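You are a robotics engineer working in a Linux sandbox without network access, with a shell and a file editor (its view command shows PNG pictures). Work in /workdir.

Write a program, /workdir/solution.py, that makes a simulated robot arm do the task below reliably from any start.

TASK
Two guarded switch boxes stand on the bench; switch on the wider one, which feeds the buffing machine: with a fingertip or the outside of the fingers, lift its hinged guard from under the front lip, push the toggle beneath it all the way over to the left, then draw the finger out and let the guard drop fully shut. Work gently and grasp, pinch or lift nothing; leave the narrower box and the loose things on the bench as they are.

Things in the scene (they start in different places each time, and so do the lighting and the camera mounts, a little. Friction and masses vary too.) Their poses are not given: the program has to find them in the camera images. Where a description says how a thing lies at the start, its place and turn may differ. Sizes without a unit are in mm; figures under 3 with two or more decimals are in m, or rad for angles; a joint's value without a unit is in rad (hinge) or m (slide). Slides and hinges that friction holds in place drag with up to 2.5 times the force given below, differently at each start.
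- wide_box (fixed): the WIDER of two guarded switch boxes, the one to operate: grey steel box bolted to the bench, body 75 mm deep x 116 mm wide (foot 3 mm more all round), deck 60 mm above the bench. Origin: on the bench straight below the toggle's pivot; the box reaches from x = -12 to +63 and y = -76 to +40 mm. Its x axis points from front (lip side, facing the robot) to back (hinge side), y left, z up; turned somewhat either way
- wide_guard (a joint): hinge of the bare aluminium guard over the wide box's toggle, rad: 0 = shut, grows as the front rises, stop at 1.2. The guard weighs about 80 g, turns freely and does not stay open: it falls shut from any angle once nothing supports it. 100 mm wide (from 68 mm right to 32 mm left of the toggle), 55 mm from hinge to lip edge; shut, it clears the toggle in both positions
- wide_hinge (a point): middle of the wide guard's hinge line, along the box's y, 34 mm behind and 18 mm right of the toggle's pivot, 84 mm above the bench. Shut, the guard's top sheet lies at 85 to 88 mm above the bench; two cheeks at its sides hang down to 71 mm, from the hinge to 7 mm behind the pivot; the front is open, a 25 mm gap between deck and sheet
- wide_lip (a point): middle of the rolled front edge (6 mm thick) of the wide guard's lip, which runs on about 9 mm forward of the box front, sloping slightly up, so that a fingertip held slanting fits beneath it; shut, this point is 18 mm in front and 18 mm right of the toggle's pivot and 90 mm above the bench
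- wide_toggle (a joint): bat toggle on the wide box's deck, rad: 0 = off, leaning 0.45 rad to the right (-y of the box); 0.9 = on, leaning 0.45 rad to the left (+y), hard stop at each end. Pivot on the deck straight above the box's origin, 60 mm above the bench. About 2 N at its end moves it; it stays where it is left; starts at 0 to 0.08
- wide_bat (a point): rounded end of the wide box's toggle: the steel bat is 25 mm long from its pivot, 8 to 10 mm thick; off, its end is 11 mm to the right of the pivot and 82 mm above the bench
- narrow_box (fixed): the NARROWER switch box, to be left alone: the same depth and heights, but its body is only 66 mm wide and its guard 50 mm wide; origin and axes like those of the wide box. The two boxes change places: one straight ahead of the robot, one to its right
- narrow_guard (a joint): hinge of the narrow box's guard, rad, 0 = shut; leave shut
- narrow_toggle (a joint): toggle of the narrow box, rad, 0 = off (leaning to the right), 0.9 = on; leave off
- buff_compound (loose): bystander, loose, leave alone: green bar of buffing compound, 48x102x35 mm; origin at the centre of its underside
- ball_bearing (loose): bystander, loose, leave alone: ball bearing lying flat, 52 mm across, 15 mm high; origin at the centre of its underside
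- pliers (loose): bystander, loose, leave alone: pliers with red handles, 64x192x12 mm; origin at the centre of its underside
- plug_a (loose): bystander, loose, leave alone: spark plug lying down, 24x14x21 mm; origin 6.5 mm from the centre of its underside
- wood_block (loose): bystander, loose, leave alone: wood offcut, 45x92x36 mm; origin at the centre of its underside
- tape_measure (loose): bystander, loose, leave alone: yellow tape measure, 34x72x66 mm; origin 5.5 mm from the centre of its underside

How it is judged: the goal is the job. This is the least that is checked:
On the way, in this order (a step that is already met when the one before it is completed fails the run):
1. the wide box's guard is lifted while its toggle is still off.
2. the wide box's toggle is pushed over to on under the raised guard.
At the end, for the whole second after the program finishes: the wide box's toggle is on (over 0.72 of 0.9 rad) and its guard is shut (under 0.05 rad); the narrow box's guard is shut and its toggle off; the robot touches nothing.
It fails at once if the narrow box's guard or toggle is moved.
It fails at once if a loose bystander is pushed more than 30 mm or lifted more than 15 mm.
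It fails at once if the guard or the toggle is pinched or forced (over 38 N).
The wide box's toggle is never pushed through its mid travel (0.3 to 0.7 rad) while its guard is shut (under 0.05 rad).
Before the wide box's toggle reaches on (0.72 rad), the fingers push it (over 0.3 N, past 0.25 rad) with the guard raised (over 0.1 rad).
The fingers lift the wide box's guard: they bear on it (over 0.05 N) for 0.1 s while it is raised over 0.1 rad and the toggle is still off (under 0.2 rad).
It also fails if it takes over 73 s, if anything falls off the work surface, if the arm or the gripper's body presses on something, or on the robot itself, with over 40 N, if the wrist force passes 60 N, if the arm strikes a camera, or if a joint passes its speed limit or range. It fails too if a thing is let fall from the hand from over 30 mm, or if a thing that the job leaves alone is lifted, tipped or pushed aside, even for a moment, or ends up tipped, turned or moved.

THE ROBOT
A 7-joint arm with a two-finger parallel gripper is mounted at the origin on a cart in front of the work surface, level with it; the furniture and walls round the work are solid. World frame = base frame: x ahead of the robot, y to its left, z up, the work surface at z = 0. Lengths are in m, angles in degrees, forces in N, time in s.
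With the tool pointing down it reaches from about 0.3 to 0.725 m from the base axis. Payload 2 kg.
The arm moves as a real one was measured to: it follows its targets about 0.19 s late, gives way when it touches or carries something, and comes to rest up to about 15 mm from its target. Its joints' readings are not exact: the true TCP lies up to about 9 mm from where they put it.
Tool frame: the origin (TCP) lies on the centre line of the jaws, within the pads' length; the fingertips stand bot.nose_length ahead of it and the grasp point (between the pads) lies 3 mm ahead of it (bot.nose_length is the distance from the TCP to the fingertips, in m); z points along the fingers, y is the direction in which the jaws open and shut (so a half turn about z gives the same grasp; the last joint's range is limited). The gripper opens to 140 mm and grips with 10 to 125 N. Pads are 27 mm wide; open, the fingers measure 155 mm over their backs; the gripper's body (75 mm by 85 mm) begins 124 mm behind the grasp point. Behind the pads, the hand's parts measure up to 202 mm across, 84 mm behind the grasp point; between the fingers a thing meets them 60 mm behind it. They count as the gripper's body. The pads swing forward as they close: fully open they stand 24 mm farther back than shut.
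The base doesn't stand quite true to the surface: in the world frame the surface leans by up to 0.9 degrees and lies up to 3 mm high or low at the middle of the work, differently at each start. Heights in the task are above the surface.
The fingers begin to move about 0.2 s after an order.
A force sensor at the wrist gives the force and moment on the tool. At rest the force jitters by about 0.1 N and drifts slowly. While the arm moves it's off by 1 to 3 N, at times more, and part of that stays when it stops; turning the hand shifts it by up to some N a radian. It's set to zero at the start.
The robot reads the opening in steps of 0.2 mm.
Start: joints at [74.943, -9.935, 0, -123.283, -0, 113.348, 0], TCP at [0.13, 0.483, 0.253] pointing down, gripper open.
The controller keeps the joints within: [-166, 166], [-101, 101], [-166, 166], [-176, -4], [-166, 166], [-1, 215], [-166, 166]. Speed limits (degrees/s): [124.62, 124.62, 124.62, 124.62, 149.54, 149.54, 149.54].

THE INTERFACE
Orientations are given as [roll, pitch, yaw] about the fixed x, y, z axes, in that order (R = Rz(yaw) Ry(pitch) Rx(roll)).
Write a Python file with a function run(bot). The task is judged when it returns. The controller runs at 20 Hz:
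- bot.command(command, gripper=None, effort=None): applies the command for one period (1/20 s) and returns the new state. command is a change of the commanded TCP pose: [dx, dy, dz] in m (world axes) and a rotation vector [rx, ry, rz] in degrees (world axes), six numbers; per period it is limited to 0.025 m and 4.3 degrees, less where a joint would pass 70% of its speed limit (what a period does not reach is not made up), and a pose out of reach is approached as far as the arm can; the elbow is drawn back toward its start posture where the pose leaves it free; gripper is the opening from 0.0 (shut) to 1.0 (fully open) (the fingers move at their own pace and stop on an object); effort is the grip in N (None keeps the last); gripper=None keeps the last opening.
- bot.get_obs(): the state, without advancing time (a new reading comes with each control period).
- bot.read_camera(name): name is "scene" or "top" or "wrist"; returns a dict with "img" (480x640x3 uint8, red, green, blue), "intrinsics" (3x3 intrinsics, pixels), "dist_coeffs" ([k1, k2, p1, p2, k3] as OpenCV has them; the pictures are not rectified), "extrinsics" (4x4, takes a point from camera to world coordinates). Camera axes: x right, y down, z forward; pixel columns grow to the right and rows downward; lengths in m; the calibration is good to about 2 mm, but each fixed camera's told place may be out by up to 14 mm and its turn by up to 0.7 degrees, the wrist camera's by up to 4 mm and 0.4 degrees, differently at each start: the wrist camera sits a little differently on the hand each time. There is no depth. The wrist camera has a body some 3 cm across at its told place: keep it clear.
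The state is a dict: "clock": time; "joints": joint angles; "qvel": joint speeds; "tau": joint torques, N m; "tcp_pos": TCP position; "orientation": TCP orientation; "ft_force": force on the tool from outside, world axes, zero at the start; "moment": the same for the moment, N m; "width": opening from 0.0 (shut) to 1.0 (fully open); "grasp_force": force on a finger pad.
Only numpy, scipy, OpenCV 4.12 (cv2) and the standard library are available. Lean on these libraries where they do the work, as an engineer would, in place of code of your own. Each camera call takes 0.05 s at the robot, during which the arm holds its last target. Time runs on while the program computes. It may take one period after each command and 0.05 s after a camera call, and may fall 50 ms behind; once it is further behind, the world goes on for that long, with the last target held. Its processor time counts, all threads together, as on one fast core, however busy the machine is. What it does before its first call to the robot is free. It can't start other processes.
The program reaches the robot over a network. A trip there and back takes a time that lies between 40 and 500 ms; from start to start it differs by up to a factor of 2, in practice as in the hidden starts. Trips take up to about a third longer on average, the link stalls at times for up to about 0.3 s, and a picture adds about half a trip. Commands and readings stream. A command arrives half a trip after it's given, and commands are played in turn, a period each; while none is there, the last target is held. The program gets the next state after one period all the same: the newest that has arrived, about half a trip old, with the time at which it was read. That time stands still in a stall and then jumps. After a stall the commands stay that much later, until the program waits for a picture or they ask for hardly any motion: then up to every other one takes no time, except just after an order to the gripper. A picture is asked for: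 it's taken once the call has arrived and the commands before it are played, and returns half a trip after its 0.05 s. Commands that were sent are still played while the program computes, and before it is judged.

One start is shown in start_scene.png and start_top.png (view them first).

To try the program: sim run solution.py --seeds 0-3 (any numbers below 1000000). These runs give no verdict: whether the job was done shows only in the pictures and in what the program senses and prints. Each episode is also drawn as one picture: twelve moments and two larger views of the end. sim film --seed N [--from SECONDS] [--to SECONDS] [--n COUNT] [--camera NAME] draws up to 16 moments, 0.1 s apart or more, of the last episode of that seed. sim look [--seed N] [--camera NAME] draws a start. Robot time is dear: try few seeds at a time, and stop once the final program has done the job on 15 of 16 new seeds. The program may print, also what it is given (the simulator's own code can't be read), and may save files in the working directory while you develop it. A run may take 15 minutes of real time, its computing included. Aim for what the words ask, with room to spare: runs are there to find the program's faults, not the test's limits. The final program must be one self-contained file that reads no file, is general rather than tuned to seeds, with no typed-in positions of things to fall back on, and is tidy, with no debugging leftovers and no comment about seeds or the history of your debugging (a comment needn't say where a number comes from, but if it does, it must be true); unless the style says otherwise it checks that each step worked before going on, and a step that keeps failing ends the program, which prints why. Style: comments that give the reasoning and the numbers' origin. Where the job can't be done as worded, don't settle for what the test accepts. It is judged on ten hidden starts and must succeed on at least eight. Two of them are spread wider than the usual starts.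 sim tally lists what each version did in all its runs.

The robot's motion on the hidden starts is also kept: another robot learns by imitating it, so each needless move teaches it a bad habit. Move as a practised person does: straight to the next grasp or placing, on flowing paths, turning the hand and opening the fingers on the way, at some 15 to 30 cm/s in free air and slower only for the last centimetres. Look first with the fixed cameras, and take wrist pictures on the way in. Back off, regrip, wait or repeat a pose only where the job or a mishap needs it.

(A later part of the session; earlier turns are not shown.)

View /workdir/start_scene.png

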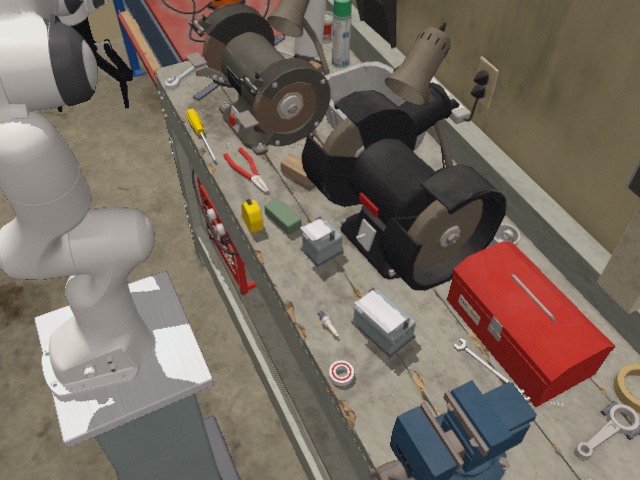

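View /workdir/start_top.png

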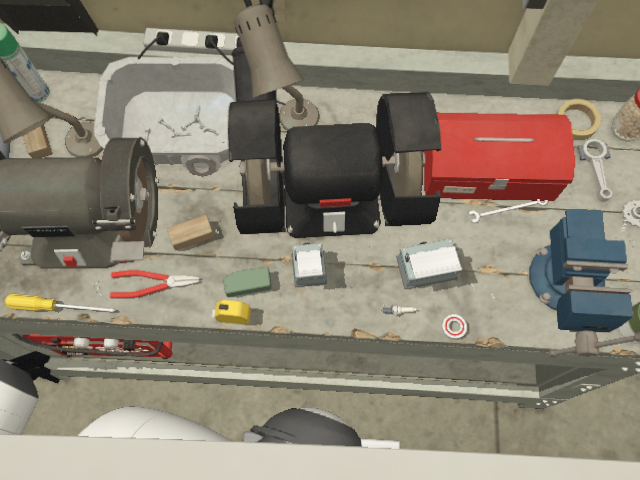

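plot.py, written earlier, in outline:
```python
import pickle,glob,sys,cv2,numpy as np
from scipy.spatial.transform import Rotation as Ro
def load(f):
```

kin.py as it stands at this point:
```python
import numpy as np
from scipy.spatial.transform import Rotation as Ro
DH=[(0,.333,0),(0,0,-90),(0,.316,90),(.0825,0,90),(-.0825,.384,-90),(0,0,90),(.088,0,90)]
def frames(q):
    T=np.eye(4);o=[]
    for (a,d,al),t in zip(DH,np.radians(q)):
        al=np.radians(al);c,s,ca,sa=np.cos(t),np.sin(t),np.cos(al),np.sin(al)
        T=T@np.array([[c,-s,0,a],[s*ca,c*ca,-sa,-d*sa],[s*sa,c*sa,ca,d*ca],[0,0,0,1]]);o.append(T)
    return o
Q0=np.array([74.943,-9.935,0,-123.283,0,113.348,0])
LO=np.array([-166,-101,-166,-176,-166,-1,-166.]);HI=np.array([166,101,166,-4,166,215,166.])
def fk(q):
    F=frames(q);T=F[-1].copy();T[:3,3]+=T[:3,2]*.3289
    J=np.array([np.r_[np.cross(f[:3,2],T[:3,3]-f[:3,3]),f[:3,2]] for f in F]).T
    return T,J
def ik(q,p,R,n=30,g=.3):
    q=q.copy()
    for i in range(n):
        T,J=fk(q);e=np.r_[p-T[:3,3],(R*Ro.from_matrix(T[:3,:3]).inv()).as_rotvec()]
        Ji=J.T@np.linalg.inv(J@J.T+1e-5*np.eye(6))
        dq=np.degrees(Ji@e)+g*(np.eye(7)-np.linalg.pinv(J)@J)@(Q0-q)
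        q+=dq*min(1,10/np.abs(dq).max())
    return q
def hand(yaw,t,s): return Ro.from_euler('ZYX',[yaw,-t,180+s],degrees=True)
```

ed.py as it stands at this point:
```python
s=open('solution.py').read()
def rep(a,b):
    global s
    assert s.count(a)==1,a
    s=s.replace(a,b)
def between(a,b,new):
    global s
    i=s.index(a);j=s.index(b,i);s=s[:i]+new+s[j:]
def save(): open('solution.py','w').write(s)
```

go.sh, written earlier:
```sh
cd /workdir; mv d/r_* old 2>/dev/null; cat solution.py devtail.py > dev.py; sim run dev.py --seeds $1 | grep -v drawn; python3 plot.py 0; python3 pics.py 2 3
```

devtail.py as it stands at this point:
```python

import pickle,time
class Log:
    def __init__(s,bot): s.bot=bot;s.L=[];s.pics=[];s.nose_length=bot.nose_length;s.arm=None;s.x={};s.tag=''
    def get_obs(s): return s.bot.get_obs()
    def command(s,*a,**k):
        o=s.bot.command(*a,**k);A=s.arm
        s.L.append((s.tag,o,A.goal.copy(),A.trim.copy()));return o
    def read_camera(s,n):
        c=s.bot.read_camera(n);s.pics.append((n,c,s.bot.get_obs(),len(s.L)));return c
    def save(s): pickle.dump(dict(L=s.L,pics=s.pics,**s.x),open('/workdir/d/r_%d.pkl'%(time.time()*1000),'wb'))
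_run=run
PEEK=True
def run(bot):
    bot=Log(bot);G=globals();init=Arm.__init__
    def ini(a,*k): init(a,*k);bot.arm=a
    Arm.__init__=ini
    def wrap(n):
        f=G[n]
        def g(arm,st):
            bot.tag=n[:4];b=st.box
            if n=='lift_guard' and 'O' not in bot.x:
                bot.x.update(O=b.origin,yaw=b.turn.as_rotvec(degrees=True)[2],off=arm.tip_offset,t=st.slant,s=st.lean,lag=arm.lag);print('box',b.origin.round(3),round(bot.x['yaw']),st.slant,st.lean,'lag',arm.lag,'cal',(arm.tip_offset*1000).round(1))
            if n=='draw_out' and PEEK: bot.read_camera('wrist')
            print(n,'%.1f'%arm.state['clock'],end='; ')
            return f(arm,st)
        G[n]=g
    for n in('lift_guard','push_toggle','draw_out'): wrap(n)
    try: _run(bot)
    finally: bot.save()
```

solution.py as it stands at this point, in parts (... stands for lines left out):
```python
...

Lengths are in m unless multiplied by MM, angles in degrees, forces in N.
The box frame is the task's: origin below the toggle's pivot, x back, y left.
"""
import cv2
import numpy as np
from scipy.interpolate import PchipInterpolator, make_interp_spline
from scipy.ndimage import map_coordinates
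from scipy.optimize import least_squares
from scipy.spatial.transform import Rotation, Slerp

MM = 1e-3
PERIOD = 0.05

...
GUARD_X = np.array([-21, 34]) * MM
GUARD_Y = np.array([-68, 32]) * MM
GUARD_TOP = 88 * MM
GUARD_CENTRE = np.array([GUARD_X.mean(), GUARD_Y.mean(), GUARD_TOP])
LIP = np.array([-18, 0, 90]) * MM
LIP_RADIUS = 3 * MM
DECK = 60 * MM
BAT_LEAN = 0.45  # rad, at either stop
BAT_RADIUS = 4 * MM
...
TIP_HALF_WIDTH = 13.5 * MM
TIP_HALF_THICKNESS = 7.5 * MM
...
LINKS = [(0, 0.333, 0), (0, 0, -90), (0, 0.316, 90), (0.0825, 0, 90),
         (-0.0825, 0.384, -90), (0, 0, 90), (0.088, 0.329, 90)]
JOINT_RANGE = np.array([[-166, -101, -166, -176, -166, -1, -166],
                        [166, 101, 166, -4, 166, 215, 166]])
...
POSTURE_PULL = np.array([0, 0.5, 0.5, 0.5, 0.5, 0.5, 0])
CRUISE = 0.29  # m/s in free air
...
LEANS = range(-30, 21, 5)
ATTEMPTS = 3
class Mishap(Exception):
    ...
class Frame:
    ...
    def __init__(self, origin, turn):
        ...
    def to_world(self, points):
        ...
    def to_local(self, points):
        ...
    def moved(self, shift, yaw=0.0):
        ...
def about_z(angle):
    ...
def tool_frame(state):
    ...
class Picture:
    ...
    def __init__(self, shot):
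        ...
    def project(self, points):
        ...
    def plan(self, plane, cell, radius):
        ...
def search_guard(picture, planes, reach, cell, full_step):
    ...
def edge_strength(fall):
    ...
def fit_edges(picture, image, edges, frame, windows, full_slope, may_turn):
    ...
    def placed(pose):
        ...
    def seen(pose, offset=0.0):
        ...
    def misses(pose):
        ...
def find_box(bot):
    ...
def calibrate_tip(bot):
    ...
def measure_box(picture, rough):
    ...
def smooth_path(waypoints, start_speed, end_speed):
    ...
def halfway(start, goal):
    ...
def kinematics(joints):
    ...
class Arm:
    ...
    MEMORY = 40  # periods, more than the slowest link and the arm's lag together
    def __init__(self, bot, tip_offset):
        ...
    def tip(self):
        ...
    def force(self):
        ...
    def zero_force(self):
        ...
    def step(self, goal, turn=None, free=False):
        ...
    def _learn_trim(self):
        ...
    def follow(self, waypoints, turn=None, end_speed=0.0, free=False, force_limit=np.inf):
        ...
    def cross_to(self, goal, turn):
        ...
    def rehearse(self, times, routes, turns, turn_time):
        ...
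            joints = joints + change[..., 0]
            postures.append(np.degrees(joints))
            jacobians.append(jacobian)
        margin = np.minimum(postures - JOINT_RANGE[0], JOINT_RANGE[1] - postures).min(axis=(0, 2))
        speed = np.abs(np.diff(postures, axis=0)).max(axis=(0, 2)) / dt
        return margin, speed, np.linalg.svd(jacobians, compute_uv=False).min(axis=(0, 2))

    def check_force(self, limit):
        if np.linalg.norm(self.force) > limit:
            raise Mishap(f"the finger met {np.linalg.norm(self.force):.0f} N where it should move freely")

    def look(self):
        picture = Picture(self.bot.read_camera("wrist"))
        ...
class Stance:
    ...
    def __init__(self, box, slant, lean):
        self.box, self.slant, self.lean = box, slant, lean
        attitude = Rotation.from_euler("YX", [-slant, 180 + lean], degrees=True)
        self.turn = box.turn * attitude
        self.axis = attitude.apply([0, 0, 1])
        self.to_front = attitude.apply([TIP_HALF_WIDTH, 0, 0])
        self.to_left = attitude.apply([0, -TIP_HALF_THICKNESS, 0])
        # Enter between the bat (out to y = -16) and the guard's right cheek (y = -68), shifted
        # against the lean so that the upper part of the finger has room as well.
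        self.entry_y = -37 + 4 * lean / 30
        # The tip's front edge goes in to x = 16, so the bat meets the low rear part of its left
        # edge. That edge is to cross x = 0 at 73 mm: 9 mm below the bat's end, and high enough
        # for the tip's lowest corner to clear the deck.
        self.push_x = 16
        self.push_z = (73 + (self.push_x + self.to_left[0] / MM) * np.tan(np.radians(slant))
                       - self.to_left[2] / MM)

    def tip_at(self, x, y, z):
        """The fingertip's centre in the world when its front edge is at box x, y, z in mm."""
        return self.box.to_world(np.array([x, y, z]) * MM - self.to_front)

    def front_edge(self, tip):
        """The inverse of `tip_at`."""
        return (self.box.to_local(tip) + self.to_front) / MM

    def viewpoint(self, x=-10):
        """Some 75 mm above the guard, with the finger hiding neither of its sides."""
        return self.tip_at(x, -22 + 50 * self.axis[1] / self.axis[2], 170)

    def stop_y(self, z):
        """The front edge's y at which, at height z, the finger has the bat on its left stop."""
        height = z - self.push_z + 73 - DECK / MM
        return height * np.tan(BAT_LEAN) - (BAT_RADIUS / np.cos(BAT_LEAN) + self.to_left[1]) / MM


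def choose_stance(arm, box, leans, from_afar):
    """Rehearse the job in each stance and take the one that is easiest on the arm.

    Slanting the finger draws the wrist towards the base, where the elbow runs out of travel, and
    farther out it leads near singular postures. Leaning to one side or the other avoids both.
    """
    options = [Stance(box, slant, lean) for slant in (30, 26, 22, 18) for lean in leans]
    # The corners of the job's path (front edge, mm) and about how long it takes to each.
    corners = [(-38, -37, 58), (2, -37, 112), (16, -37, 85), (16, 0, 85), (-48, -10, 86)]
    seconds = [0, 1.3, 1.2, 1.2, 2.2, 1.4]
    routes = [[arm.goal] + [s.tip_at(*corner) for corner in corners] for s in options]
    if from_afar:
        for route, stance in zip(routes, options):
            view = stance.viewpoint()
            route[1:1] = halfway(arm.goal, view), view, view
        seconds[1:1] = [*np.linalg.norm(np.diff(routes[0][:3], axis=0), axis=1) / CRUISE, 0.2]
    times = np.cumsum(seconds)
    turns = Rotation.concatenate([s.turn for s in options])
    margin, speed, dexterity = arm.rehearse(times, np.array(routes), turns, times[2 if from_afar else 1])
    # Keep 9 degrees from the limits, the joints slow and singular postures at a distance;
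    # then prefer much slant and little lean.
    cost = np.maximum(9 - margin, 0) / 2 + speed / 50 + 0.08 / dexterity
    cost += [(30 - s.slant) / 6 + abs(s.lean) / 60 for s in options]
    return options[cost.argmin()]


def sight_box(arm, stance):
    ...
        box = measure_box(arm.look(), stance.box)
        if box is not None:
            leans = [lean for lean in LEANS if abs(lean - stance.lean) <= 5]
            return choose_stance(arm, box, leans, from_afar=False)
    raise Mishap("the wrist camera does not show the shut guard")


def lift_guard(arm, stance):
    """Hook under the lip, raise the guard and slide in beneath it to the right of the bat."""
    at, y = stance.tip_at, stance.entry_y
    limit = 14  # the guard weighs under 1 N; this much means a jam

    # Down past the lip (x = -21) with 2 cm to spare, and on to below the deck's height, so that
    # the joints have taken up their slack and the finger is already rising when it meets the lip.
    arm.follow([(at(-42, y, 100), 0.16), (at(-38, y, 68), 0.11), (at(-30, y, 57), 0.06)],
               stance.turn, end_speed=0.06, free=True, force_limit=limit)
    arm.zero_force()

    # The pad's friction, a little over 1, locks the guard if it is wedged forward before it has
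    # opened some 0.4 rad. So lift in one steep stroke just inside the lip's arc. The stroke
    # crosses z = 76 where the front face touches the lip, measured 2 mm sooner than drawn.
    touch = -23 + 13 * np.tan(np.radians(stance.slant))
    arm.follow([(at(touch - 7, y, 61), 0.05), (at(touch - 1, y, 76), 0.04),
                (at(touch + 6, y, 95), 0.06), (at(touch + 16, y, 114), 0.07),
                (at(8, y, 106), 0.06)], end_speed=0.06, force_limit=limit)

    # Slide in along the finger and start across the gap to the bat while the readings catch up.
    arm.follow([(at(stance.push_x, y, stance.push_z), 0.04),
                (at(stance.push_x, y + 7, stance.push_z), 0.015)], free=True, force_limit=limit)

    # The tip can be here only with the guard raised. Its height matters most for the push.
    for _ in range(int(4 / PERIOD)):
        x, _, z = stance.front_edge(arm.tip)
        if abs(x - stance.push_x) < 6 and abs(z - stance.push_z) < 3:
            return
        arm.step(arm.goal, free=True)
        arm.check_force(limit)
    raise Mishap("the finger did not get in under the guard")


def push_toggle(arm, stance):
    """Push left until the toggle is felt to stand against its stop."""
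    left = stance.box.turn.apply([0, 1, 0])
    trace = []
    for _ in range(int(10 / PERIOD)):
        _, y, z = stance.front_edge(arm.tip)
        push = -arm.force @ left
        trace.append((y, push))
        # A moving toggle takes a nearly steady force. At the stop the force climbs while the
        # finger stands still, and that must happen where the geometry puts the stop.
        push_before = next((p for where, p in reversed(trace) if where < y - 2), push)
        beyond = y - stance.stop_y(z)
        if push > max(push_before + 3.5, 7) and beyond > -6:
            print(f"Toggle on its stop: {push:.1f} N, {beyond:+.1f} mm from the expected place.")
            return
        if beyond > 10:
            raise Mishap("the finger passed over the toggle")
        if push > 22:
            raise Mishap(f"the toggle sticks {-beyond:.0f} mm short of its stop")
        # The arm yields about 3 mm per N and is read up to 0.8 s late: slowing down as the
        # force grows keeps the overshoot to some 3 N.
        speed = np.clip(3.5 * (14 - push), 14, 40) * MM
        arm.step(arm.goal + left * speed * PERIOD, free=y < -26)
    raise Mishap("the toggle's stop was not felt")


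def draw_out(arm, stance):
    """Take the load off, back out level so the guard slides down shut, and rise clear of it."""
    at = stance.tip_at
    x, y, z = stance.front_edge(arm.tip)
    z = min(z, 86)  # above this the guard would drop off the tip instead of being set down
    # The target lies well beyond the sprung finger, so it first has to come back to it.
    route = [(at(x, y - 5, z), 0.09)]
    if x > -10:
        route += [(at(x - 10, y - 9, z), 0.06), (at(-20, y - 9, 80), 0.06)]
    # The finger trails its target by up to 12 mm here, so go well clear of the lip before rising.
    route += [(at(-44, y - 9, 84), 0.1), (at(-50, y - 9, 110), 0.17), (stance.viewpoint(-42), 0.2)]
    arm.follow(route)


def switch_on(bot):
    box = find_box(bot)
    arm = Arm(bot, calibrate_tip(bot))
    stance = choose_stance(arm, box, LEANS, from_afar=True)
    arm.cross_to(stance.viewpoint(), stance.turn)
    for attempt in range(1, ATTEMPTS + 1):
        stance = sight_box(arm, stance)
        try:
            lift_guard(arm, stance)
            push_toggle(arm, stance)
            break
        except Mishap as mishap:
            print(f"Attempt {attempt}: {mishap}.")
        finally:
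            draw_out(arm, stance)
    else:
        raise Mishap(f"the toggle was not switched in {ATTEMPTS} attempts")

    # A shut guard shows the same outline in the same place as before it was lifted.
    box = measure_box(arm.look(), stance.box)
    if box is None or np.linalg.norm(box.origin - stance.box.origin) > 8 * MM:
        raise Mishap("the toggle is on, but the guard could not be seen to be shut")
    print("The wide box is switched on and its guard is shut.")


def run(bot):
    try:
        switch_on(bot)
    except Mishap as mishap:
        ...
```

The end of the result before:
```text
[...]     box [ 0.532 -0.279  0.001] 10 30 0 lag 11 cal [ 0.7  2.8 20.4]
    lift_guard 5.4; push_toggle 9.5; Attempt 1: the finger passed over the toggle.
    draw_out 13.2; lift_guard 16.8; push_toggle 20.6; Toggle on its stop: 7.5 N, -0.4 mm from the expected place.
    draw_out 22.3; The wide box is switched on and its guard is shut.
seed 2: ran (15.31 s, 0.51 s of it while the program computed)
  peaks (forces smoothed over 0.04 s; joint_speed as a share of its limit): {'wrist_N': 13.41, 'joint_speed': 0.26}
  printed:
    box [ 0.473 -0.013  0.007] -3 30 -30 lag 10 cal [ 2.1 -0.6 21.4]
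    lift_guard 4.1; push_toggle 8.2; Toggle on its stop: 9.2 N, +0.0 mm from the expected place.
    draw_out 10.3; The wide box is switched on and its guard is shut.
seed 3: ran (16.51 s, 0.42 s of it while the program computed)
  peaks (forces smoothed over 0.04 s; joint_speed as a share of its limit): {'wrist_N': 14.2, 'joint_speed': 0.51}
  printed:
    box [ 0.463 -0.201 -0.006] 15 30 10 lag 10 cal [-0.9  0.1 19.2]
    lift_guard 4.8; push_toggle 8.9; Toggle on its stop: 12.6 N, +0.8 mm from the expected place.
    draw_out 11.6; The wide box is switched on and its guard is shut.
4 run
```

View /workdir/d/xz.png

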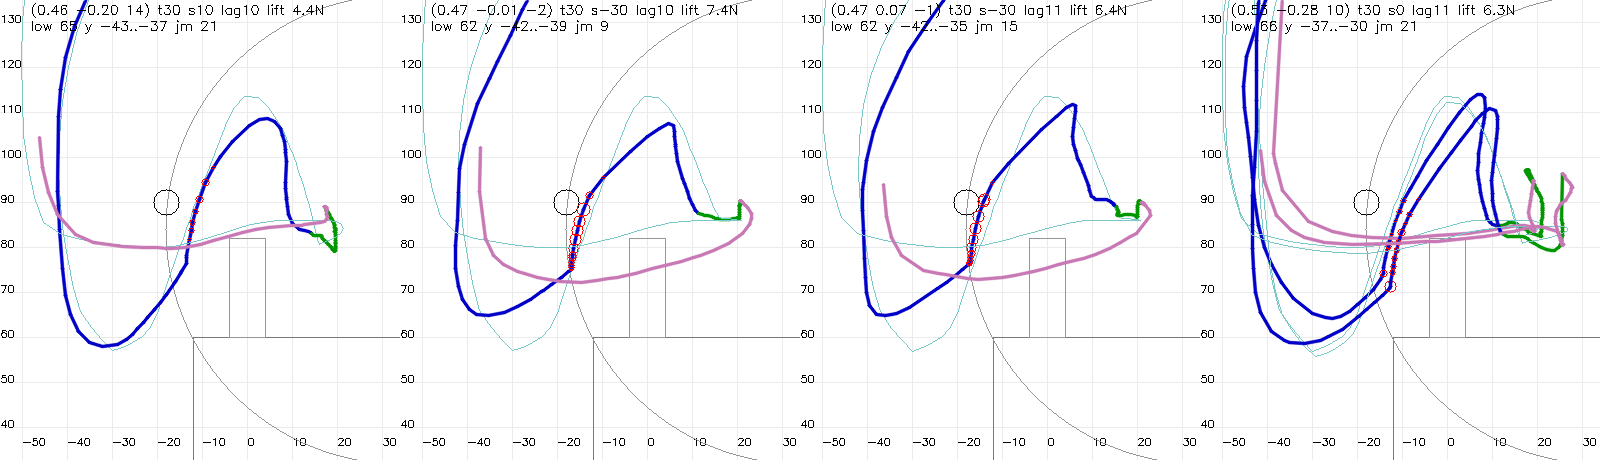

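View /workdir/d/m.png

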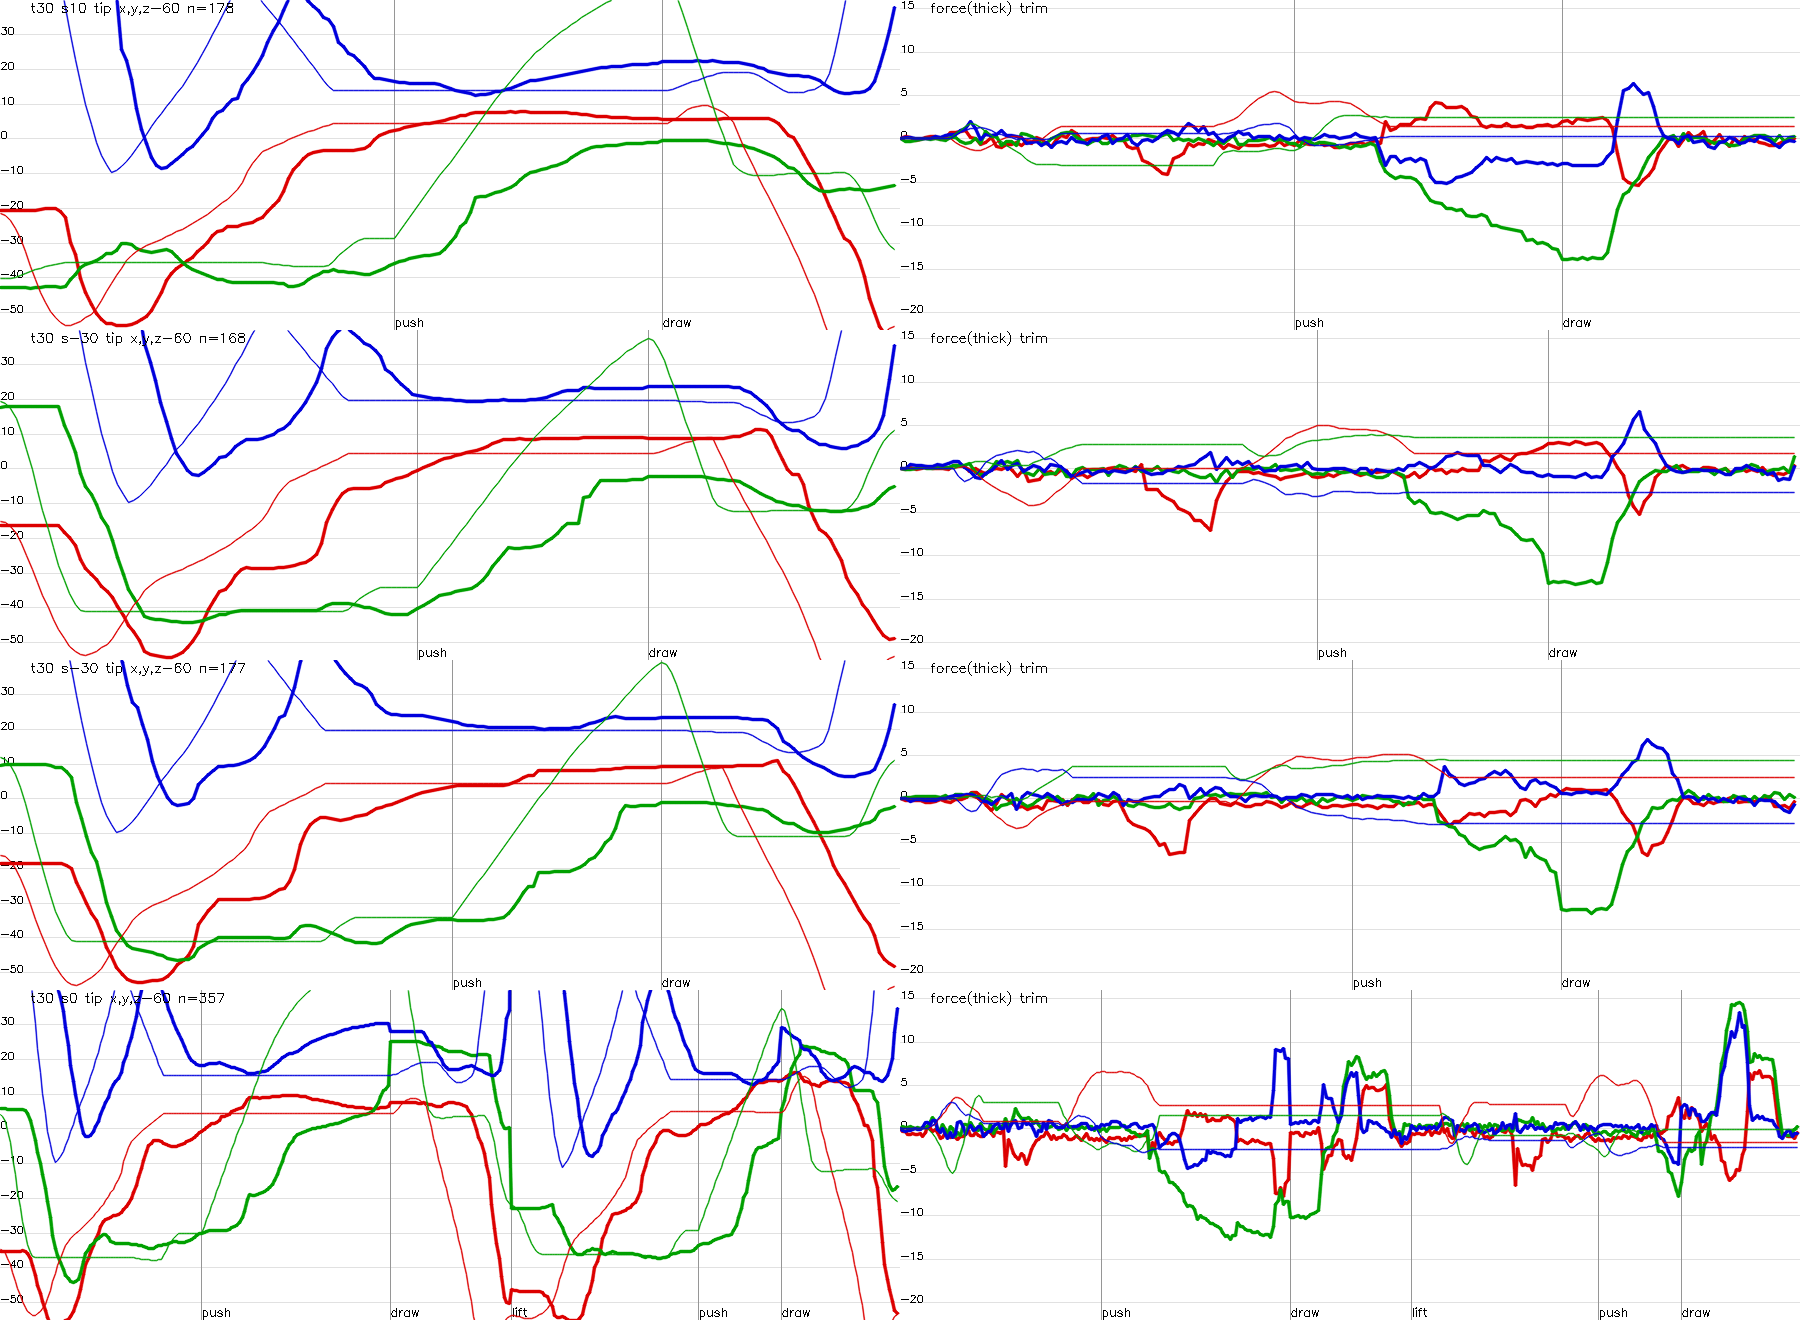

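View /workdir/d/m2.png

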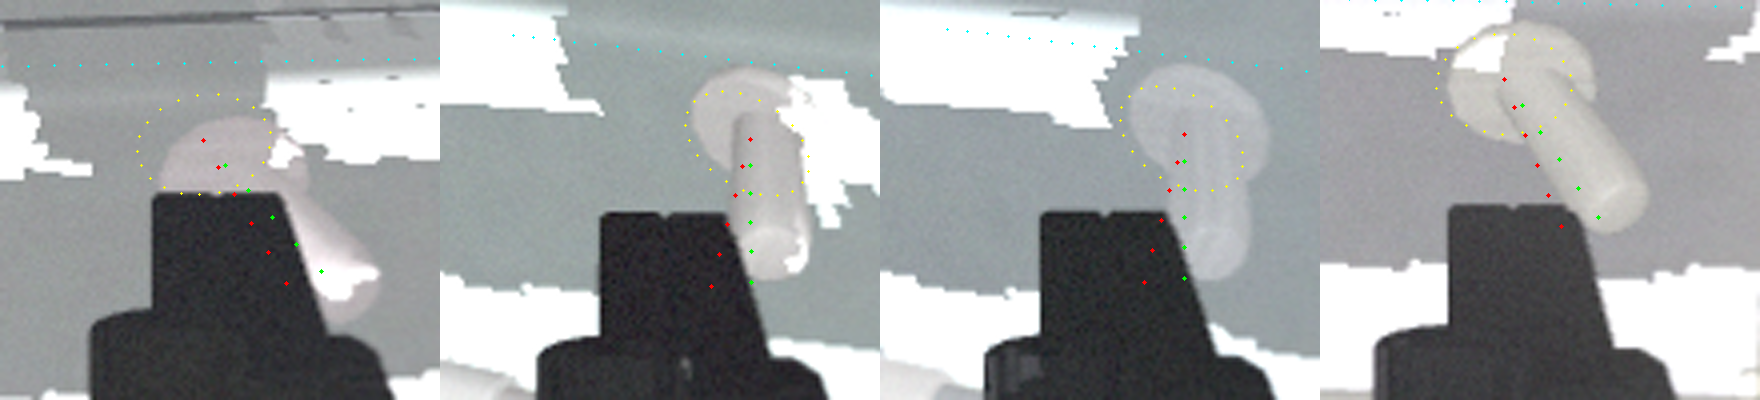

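```bash
cd /workdir; cat > t14.py <<'E'
from plot import *
from kin import fk
from scipy.optimize import least_squares
np.set_printoptions(precision=2,suppress=True,linewidth=200)
D=[]
fs=sorted(glob.glob('d/r_*'))+[f for f in sorted(glob.glob('old/r_*'))[-3:]]
for k,f in enumerate(fs):
    d=load(f);B=Ro.from_euler('z',d['yaw'],degrees=True).as_matrix();cmd=d['goal']+d['trim'];i0=np.argmax(d['tag']=='push');i1=i0+np.argmax(d['tag'][i0:]!='push');f0=np.median(d['f'][i0-10:i0+5],0)
    F=d['f']-f0;ii=[i for i in range(i0,min(i1,i0+62)) if F[i,1]<-2.5]
    for i in ii: D.append((fk(d['q'][i])[1],B@d['R'][i].apply([0,0,1]),B,d['tip'][i]-cmd[i-d['lag']],F[i],k,d['s']))
def C(p,J,z,B):
    def sh(l):
        K=J.copy();K[:3]+=np.cross(J[3:].T,z*l).T;return K
    Jf=sh(-.222);Jt=sh(.022)[:3]
    K=Jf.T@np.diag([p[0]]*3+[p[1]]*3)@Jf+np.diag(p[2:9] if len(p)>3 else p[2]*np.array([40,30,50,25,35,25,10]))
    return B.T@Jt@np.linalg.inv(K)@Jt.T@B*1000
K=np.array([x[5] for x in D])
def r(p):
    R=np.array([x[3]-C(p,*x[:3])@x[4] for x in D]);return R
for name,p0,f in(('full',[400,15,1.],lambda p:p),('joint',[1.],lambda p:[0,0,p[0]]),('uniform',[50.],lambda p:[0,0]+[p[0]]*7),('perjoint',[50.]*7,lambda p:[0,0,*p])):
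    s=least_squares(lambda p:r(f(np.exp(p))).ravel(),np.log(p0),loss='soft_l1',f_scale=3);p=f(np.exp(s.x));R=r(p);print(name,p,R.std(0))
    for k in range(len(fs)):
        x=[x for x in D if x[5]==k][-3];print('  s',x[6],'Cy',C(p,*x[:3])[:,1],'e',x[3],'F',x[4],'res',R[K==k][[0,-3]].ravel())
E
python3 t14.py
```

```text
full [396.85  16.43   1.33] [2.36 2.96 1.57]
  s 10 Cy [ 0.3   3.64 -0.77] e [  0.14 -41.21   7.32] F [  2.33 -11.99  -3.01] res [-2.28  3.34 -2.55  3.23 -0.55 -0.4 ]
  s -30 Cy [ 0.62  3.2  -0.19] e [  3.08 -27.96   5.97] F [ 2.81 -7.96 -0.42] res [ 0.99  3.57  1.15  2.59 -4.3   1.65]
  s -30 Cy [ 0.53  3.25 -0.08] e [  2.29 -24.85   6.2 ] F [ 0.75 -7.22  1.58] res [ 1.28  5.83  2.92  2.74 -1.63  1.22]
  s 0 Cy [ 0.45  3.37 -1.2 ] e [ -0.5  -42.03  15.79] F [ -0.34 -11.77   0.89] res [ 3.84  9.11  0.48  4.35 -1.1   0.61]
  s -15 Cy [0.44 3.25 0.11] e [ -0.37 -28.84   6.26] F [-2.39 -8.43  3.93] res [-3.11  7.38 -1.42  2.42 -0.85  1.91]
  s 0 Cy [ 0.37  3.41 -0.78] e [ 12.65 -28.42   5.12] F [  6.97 -10.9   -6.02] res [5.01 5.55 2.69 7.98 1.53 3.28]
  s -20 Cy [ 0.59  3.14 -0.13] e [  0.53 -28.73   6.04] F [ 0.82 -8.42  0.72] res [-0.46  7.79  0.57  2.62 -2.7   2.17]
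joint [0, 0, np.float64(6.838303183063771)] [3.09 5.06 4.68]
  s 10 Cy [-0.11  3.44 -1.28] e [  0.14 -41.21   7.32] F [  2.33 -11.99  -3.01] res [-1.98  2.97 -3.76 -1.2  -3.55 -6.5 ]
  s -30 Cy [0.85 2.39 0.49] e [  3.08 -27.96   5.97] F [ 2.81 -7.96 -0.42] res [  1.36   0.43   3.08   4.87 -11.08   5.66]
  s -30 Cy [0.83 2.73 0.74] e [  2.29 -24.85   6.2 ] F [ 0.75 -7.22  1.58] res [ 1.82  4.01  5.4   4.52 -6.97  7.26]
  s 0 Cy [ 0.19  3.54 -1.51] e [ -0.5  -42.03  15.79] F [ -0.34 -11.77   0.89] res [ 2.1  10.67 -1.28  1.23  1.01 -3.1 ]
  s -15 Cy [0.67 2.26 0.72] e [ -0.37 -28.84   6.26] F [-2.39 -8.43  3.93] res [ -3.55   2.04   0.44   2.21 -11.01   7.77]
  s 0 Cy [ 0.22  3.17 -1.68] e [ 12.65 -28.42   5.12] F [  6.97 -10.9   -6.02] res [ 5.85  3.62 -0.26 10.72 -5.47 -6.11]
  s -20 Cy [0.68 2.1  0.41] e [  0.53 -28.73   6.04] F [ 0.82 -8.42  0.72] res [ -0.57   3.73   2.     2.91 -11.93   6.08]
uniform [0, 0, np.float64(208.3171304100237), np.float64(208.3171304100237), np.float64(208.3171304100237), np.float64(208.3171304100237), np.float64(208.3171304100237), np.float64(208.3171304100237), np.float64(208.3171304100237)] [4.74 4.54 3.47]
  s 10 Cy [ 0.4   3.34 -0.91] e [  0.14 -41.21   7.32] F [  2.33 -11.99  -3.01] res [-0.87  2.24 -2.84  4.31 -4.82 -2.48]
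  s -30 Cy [0.71 2.87 0.45] e [  3.08 -27.96   5.97] F [ 2.81 -7.96 -0.42] res [ 1.17  1.92  3.07  4.46 -6.95  5.84]
  s -30 Cy [0.56 3.16 0.66] e [  2.29 -24.85   6.2 ] F [ 0.75 -7.22  1.58] res [ 1.06  5.04  5.11  2.96 -3.47  7.06]
  s 0 Cy [ 0.89  3.74 -1.04] e [ -0.5  -42.03  15.79] F [ -0.34 -11.77   0.89] res [ 5.4  12.43  0.57  9.59  3.19  2.61]
  s -15 Cy [0.43 2.68 0.61] e [ -0.37 -28.84   6.26] F [-2.39 -8.43  3.93] res [-3.91  3.87  0.46  0.5  -7.64  7.15]
  s 0 Cy [ 0.95  3.68 -1.45] e [ 12.65 -28.42   5.12] F [  6.97 -10.9   -6.02] res [ 7.22  3.96  0.41 15.64 -3.68 -3.8 ]
  s -20 Cy [0.55 2.56 0.34] e [  0.53 -28.73   6.04] F [ 0.82 -8.42  0.72] res [-0.76  5.4   1.92  2.28 -7.9   5.91]
perjoint [0, 0, np.float64(596.3344336232605), np.float64(96.85177024463397), np.float64(387.6067237359663), np.float64(454.03054247833484), np.float64(8.279861083249418), np.float64(53.16227269061564), np.float64(49.99999999999999)] [4.06 3.11 2.11]
  s 10 Cy [ 0.07  3.57 -0.72] e [  0.14 -41.21   7.32] F [  2.33 -11.99  -3.01] res [-1.64  5.03 -2.56  1.04 -0.73 -0.5 ]
  s -30 Cy [ 0.73  3.28 -0.1 ] e [  3.08 -27.96   5.97] F [ 2.81 -7.96 -0.42] res [ 0.8   3.67  0.97 -0.71 -3.92 -1.97]
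  s -30 Cy [0.72 3.48 0.14] e [  2.29 -24.85   6.2 ] F [ 0.75 -7.22  1.58] res [ 2.61  6.39  4.38 -2.   -0.45 -1.96]
  s 0 Cy [ 0.06  3.18 -1.34] e [ -0.5  -42.03  15.79] F [ -0.34 -11.77   0.89] res [ 0.61  8.73 -1.38 -0.19 -3.38 -0.9 ]
  s -15 Cy [0.67 3.24 0.53] e [ -0.37 -28.84   6.26] F [-2.39 -8.43  3.93] res [-2.78  5.97 -0.71  1.65 -2.04  3.59]
  s 0 Cy [ 0.3   3.82 -1.99] e [ 12.65 -28.42   5.12] F [  6.97 -10.9   -6.02] res [ 6.86  5.09  0.98 15.49 -0.83 -1.31]
  s -20 Cy [0.76 3.09 0.13] e [  0.53 -28.73   6.04] F [ 0.82 -8.42  0.72] res [ 0.52  7.06  1.61  3.39 -3.44  3.03]
```

```bash
cd /workdir; python3 - <<'E'
from ed import *
rep('''
CRUISE =''','''# The controller's springs, fitted to logged contacts: at the joints (N m/rad), and at the
# flange (N/m, N m/rad), which is 0.222 m behind the TCP.
JOINT_STIFFNESS = np.array([53, 40, 66, 33, 46, 33, 13])
FLANGE_STIFFNESS = np.repeat([400, 16], 3)
FLANGE = np.array([0, 0, -0.222])

CRUISE =''')
rep('''    def check_force(self''','''    def compliance(self):
        """How far the fingertip gives way per N, as a 3 x 3 matrix in world axes."""
        jacobian = kinematics(np.radians([self.state["joints"]]))[1][0]
        flange, tip = (np.r_[jacobian[:3] + np.cross(jacobian[3:].T, self.turn.apply(point)).T,
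                             jacobian[3:]] for point in (FLANGE, self.tip_offset))
        stiffness = np.diag(JOINT_STIFFNESS) + flange.T @ np.diag(FLANGE_STIFFNESS) @ flange
        return tip[:3] @ np.linalg.solve(stiffness, tip[:3].T)

    def check_force(self''')
between('''        # The tip's front edge goes in to x''','''    def tip_at''','''        # The front edge goes in to x = 16, which puts the bat beside the middle of the finger.
        # The tip's left edge is to pass it at 72 mm: 10 mm below the bat's end, and high enough
        # for the tip's lowest corner to clear the deck.
        self.push_x = 16
        self.push_z = 72 - self.edge_height(self.push_x, 0)

''')
between('''    def stop_y''','''def choose_stance''','''    def edge_height(self, x, z):
        """Where the tip's sloping left edge passes the bat (x = 0), with the front edge at x, z."""
        run = min(x + self.to_left[0] / MM, 2 * self.to_front[0] / MM)
        return z + self.to_left[2] / MM - run * np.tan(np.radians(self.slant))

    def past_stop(self, tip):
        """By how many mm the finger is left of where it would hold the bat on its stop."""
        x, y, z = self.front_edge(tip)
        bat_side = ((self.edge_height(x, z) - DECK / MM) * np.tan(BAT_LEAN)
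                    - BAT_RADIUS / MM / np.cos(BAT_LEAN))
        return y + self.to_left[1] / MM - bat_side


''')
between('def push_toggle','def switch_on','''def push_toggle(arm, stance):
    """Push left until the toggle is felt to stand against its stop."""
    left = stance.box.turn.apply([0, 1, 0])
    # The arm gives way about 3 mm per N, and askew: loading it straight to the left can make the
    # finger climb over the bat. So lead it the way it yields to a push left and a little down.
    give = arm.compliance() @ (left - [0, 0, 0.1])
    skew = give / (give @ left) - left
    start, start_y = arm.goal, stance.front_edge(arm.goal)[1]
    travel, trace = 0.0, []
    for _ in range(int(10 / PERIOD)):
        push = -arm.force @ left
        # The hand also bends by some 0.2 mm per N that the joints do not show.
        past = stance.past_stop(arm.tip) - 0.2 * push
        trace.append((past, push))
        # A moving toggle takes a nearly steady force. At the stop the force climbs while the
        # finger stands still, and that must happen where the geometry puts the stop.
        push_before = next((p for where, p in reversed(trace) if where < past - 1.5), push)
        if push > max(push_before + 3, 7) and -7 < past < 6:
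            print(f"Toggle on its stop: {push:.1f} N, {past:+.1f} mm from the expected place.")
            return
        if past > 8:
            raise Mishap("the finger passed over the toggle")
        if push > 20:
            raise Mishap(f"the toggle sticks {-past:.0f} mm short of its stop")
        # Readings come up to 0.8 s late: slowing as the force grows keeps the overshoot to 4 N.
        travel += np.clip(3.5 * (14 - push), 14, 40) * PERIOD
        finger_y = max(stance.front_edge(arm.tip)[1], -18)  # the bat is met at about -20
        sprung = max(start_y + travel - finger_y, 0)
        arm.step(start + (travel * left + sprung * skew) * MM, free=start_y + travel < -18)
    raise Mishap("the toggle's stop was not felt")


def draw_out(arm, stance):
    """Take the load off, back out level so the guard slides down shut, and rise clear of it.

    Returns the largest force with which the finger pulled to the right on the way.
    """
    at = stance.tip_at
    x, y, z = stance.front_edge(arm.tip)
    x, z = min(x, stance.push_x), min(z, stance.push_z + 2)
    # The target lies well beyond the sprung finger, so it first has to come back to it.
    route = [(at(x, y - 5, z), 0.09)]
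    if x > 0:
        # Passing lower than the shut lip sets the guard down before it can drop off the tip.
        route += [(at(x - 10, y - 9, z), 0.06), (at(-20, y - 9, 83), 0.06)]
    # The finger trails its target by up to 12 mm here, so go well clear of the lip before rising.
    route += [(at(-44, y - 9, 85), 0.1), (at(-50, y - 9, 110), 0.17), (stance.viewpoint(-42), 0.2)]
    first = len(arm.forces)
    arm.follow(route)
    return median_filter((arm.forces[first:] - arm.force_zero) @ stance.box.turn.apply([0, 1, 0]), 5).max()


def work_switch(arm, stance):
    """One try at the job. Whatever happens, the finger ends clear of the box."""
    try:
        lift_guard(arm, stance)
        push_toggle(arm, stance)
    finally:
        pull = draw_out(arm, stance)
    if pull > 3:
        raise Mishap("the finger may have dragged the toggle back")


''')
between('''        try:
            lift_guard(arm, stance)
            push_toggle(arm, stance)
            break''','''    else:
        raise Mishap(f"the toggle was not''','''        try:
            work_switch(arm, stance)
            break
        except Mishap as mishap:
            print(f"Attempt {attempt}: {mishap}.")
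''')
rep('import map_coordinates','import map_coordinates, median_filter')
save()
E
sed -i 's/return f(arm,st)/r=f(arm,st)\n            if r is not None: print("pull %.1f"%r)\n            return r/' devtail.py
sh go.sh 1,3,4,5
```

View /workdir/d/xz.png

View /workdir/d/m.png

View /workdir/d/m2.png

```text
seed 1: ran (18.56 s, 0.43 s of it while the program computed)
  peaks (forces smoothed over 0.04 s; joint_speed as a share of its limit): {'wrist_N': 17.34, 'joint_speed': 0.6}
  printed:
    box [ 0.532 -0.279  0.001] 10 30 0 lag 11 cal [ 0.7  2.8 20.4]
    lift_guard 5.4; push_toggle 9.5; Toggle on its stop: 13.8 N, +2.1 mm from the expected place.
    draw_out 13.2; pull 0.9
    The wide box is switched on and its guard is shut.
seed 3: ran (16.82 s, 0.45 s of it while the program computed)
  peaks (forces smoothed over 0.04 s; joint_speed as a share of its limit): {'wrist_N': 14.55, 'joint_speed': 0.54}
  printed:
    box [ 0.463 -0.201 -0.006] 15 30 10 lag 10 cal [-0.9  0.1 19.2]
    lift_guard 5.0; push_toggle 9.3; Toggle on its stop: 12.4 N, -2.3 mm from the expected place.
    draw_out 11.8; pull 0.4
    The wide box is switched on and its guard is shut.
seed 4: ran (15.63 s, 0.43 s of it while the program computed)
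  peaks (forces smoothed over 0.04 s; joint_speed as a share of its limit): {'wrist_N': 13.96, 'joint_speed': 0.33}
  printed:
    box [0.454 0.139 0.008] 3 30 -25 lag 12 cal [-1.9 -0.  23.8]
    lift_guard 4.0; push_toggle 8.1; Toggle on its stop: 10.6 N, +0.4 mm from the expected place.
    draw_out 10.6; pull 0.5
    The wide box is switched on and its guard is shut.
seed 5: ran (17.62 s, 0.42 s of it while the program computed)
  peaks (forces smoothed over 0.04 s; joint_speed as a share of its limit): {'wrist_N': 16.33, 'joint_speed': 0.42}
  printed:
    box [ 0.452 -0.303 -0.009] 2 30 5 lag 10 cal [-3.7 -0.8 22.1]
    lift_guard 5.3; push_toggle 9.4; Toggle on its stop: 12.8 N, -0.2 mm from the expected place.
    draw_out 12.4; pull 0.9
    The wide box is switched on and its guard is shut.
4 run
```

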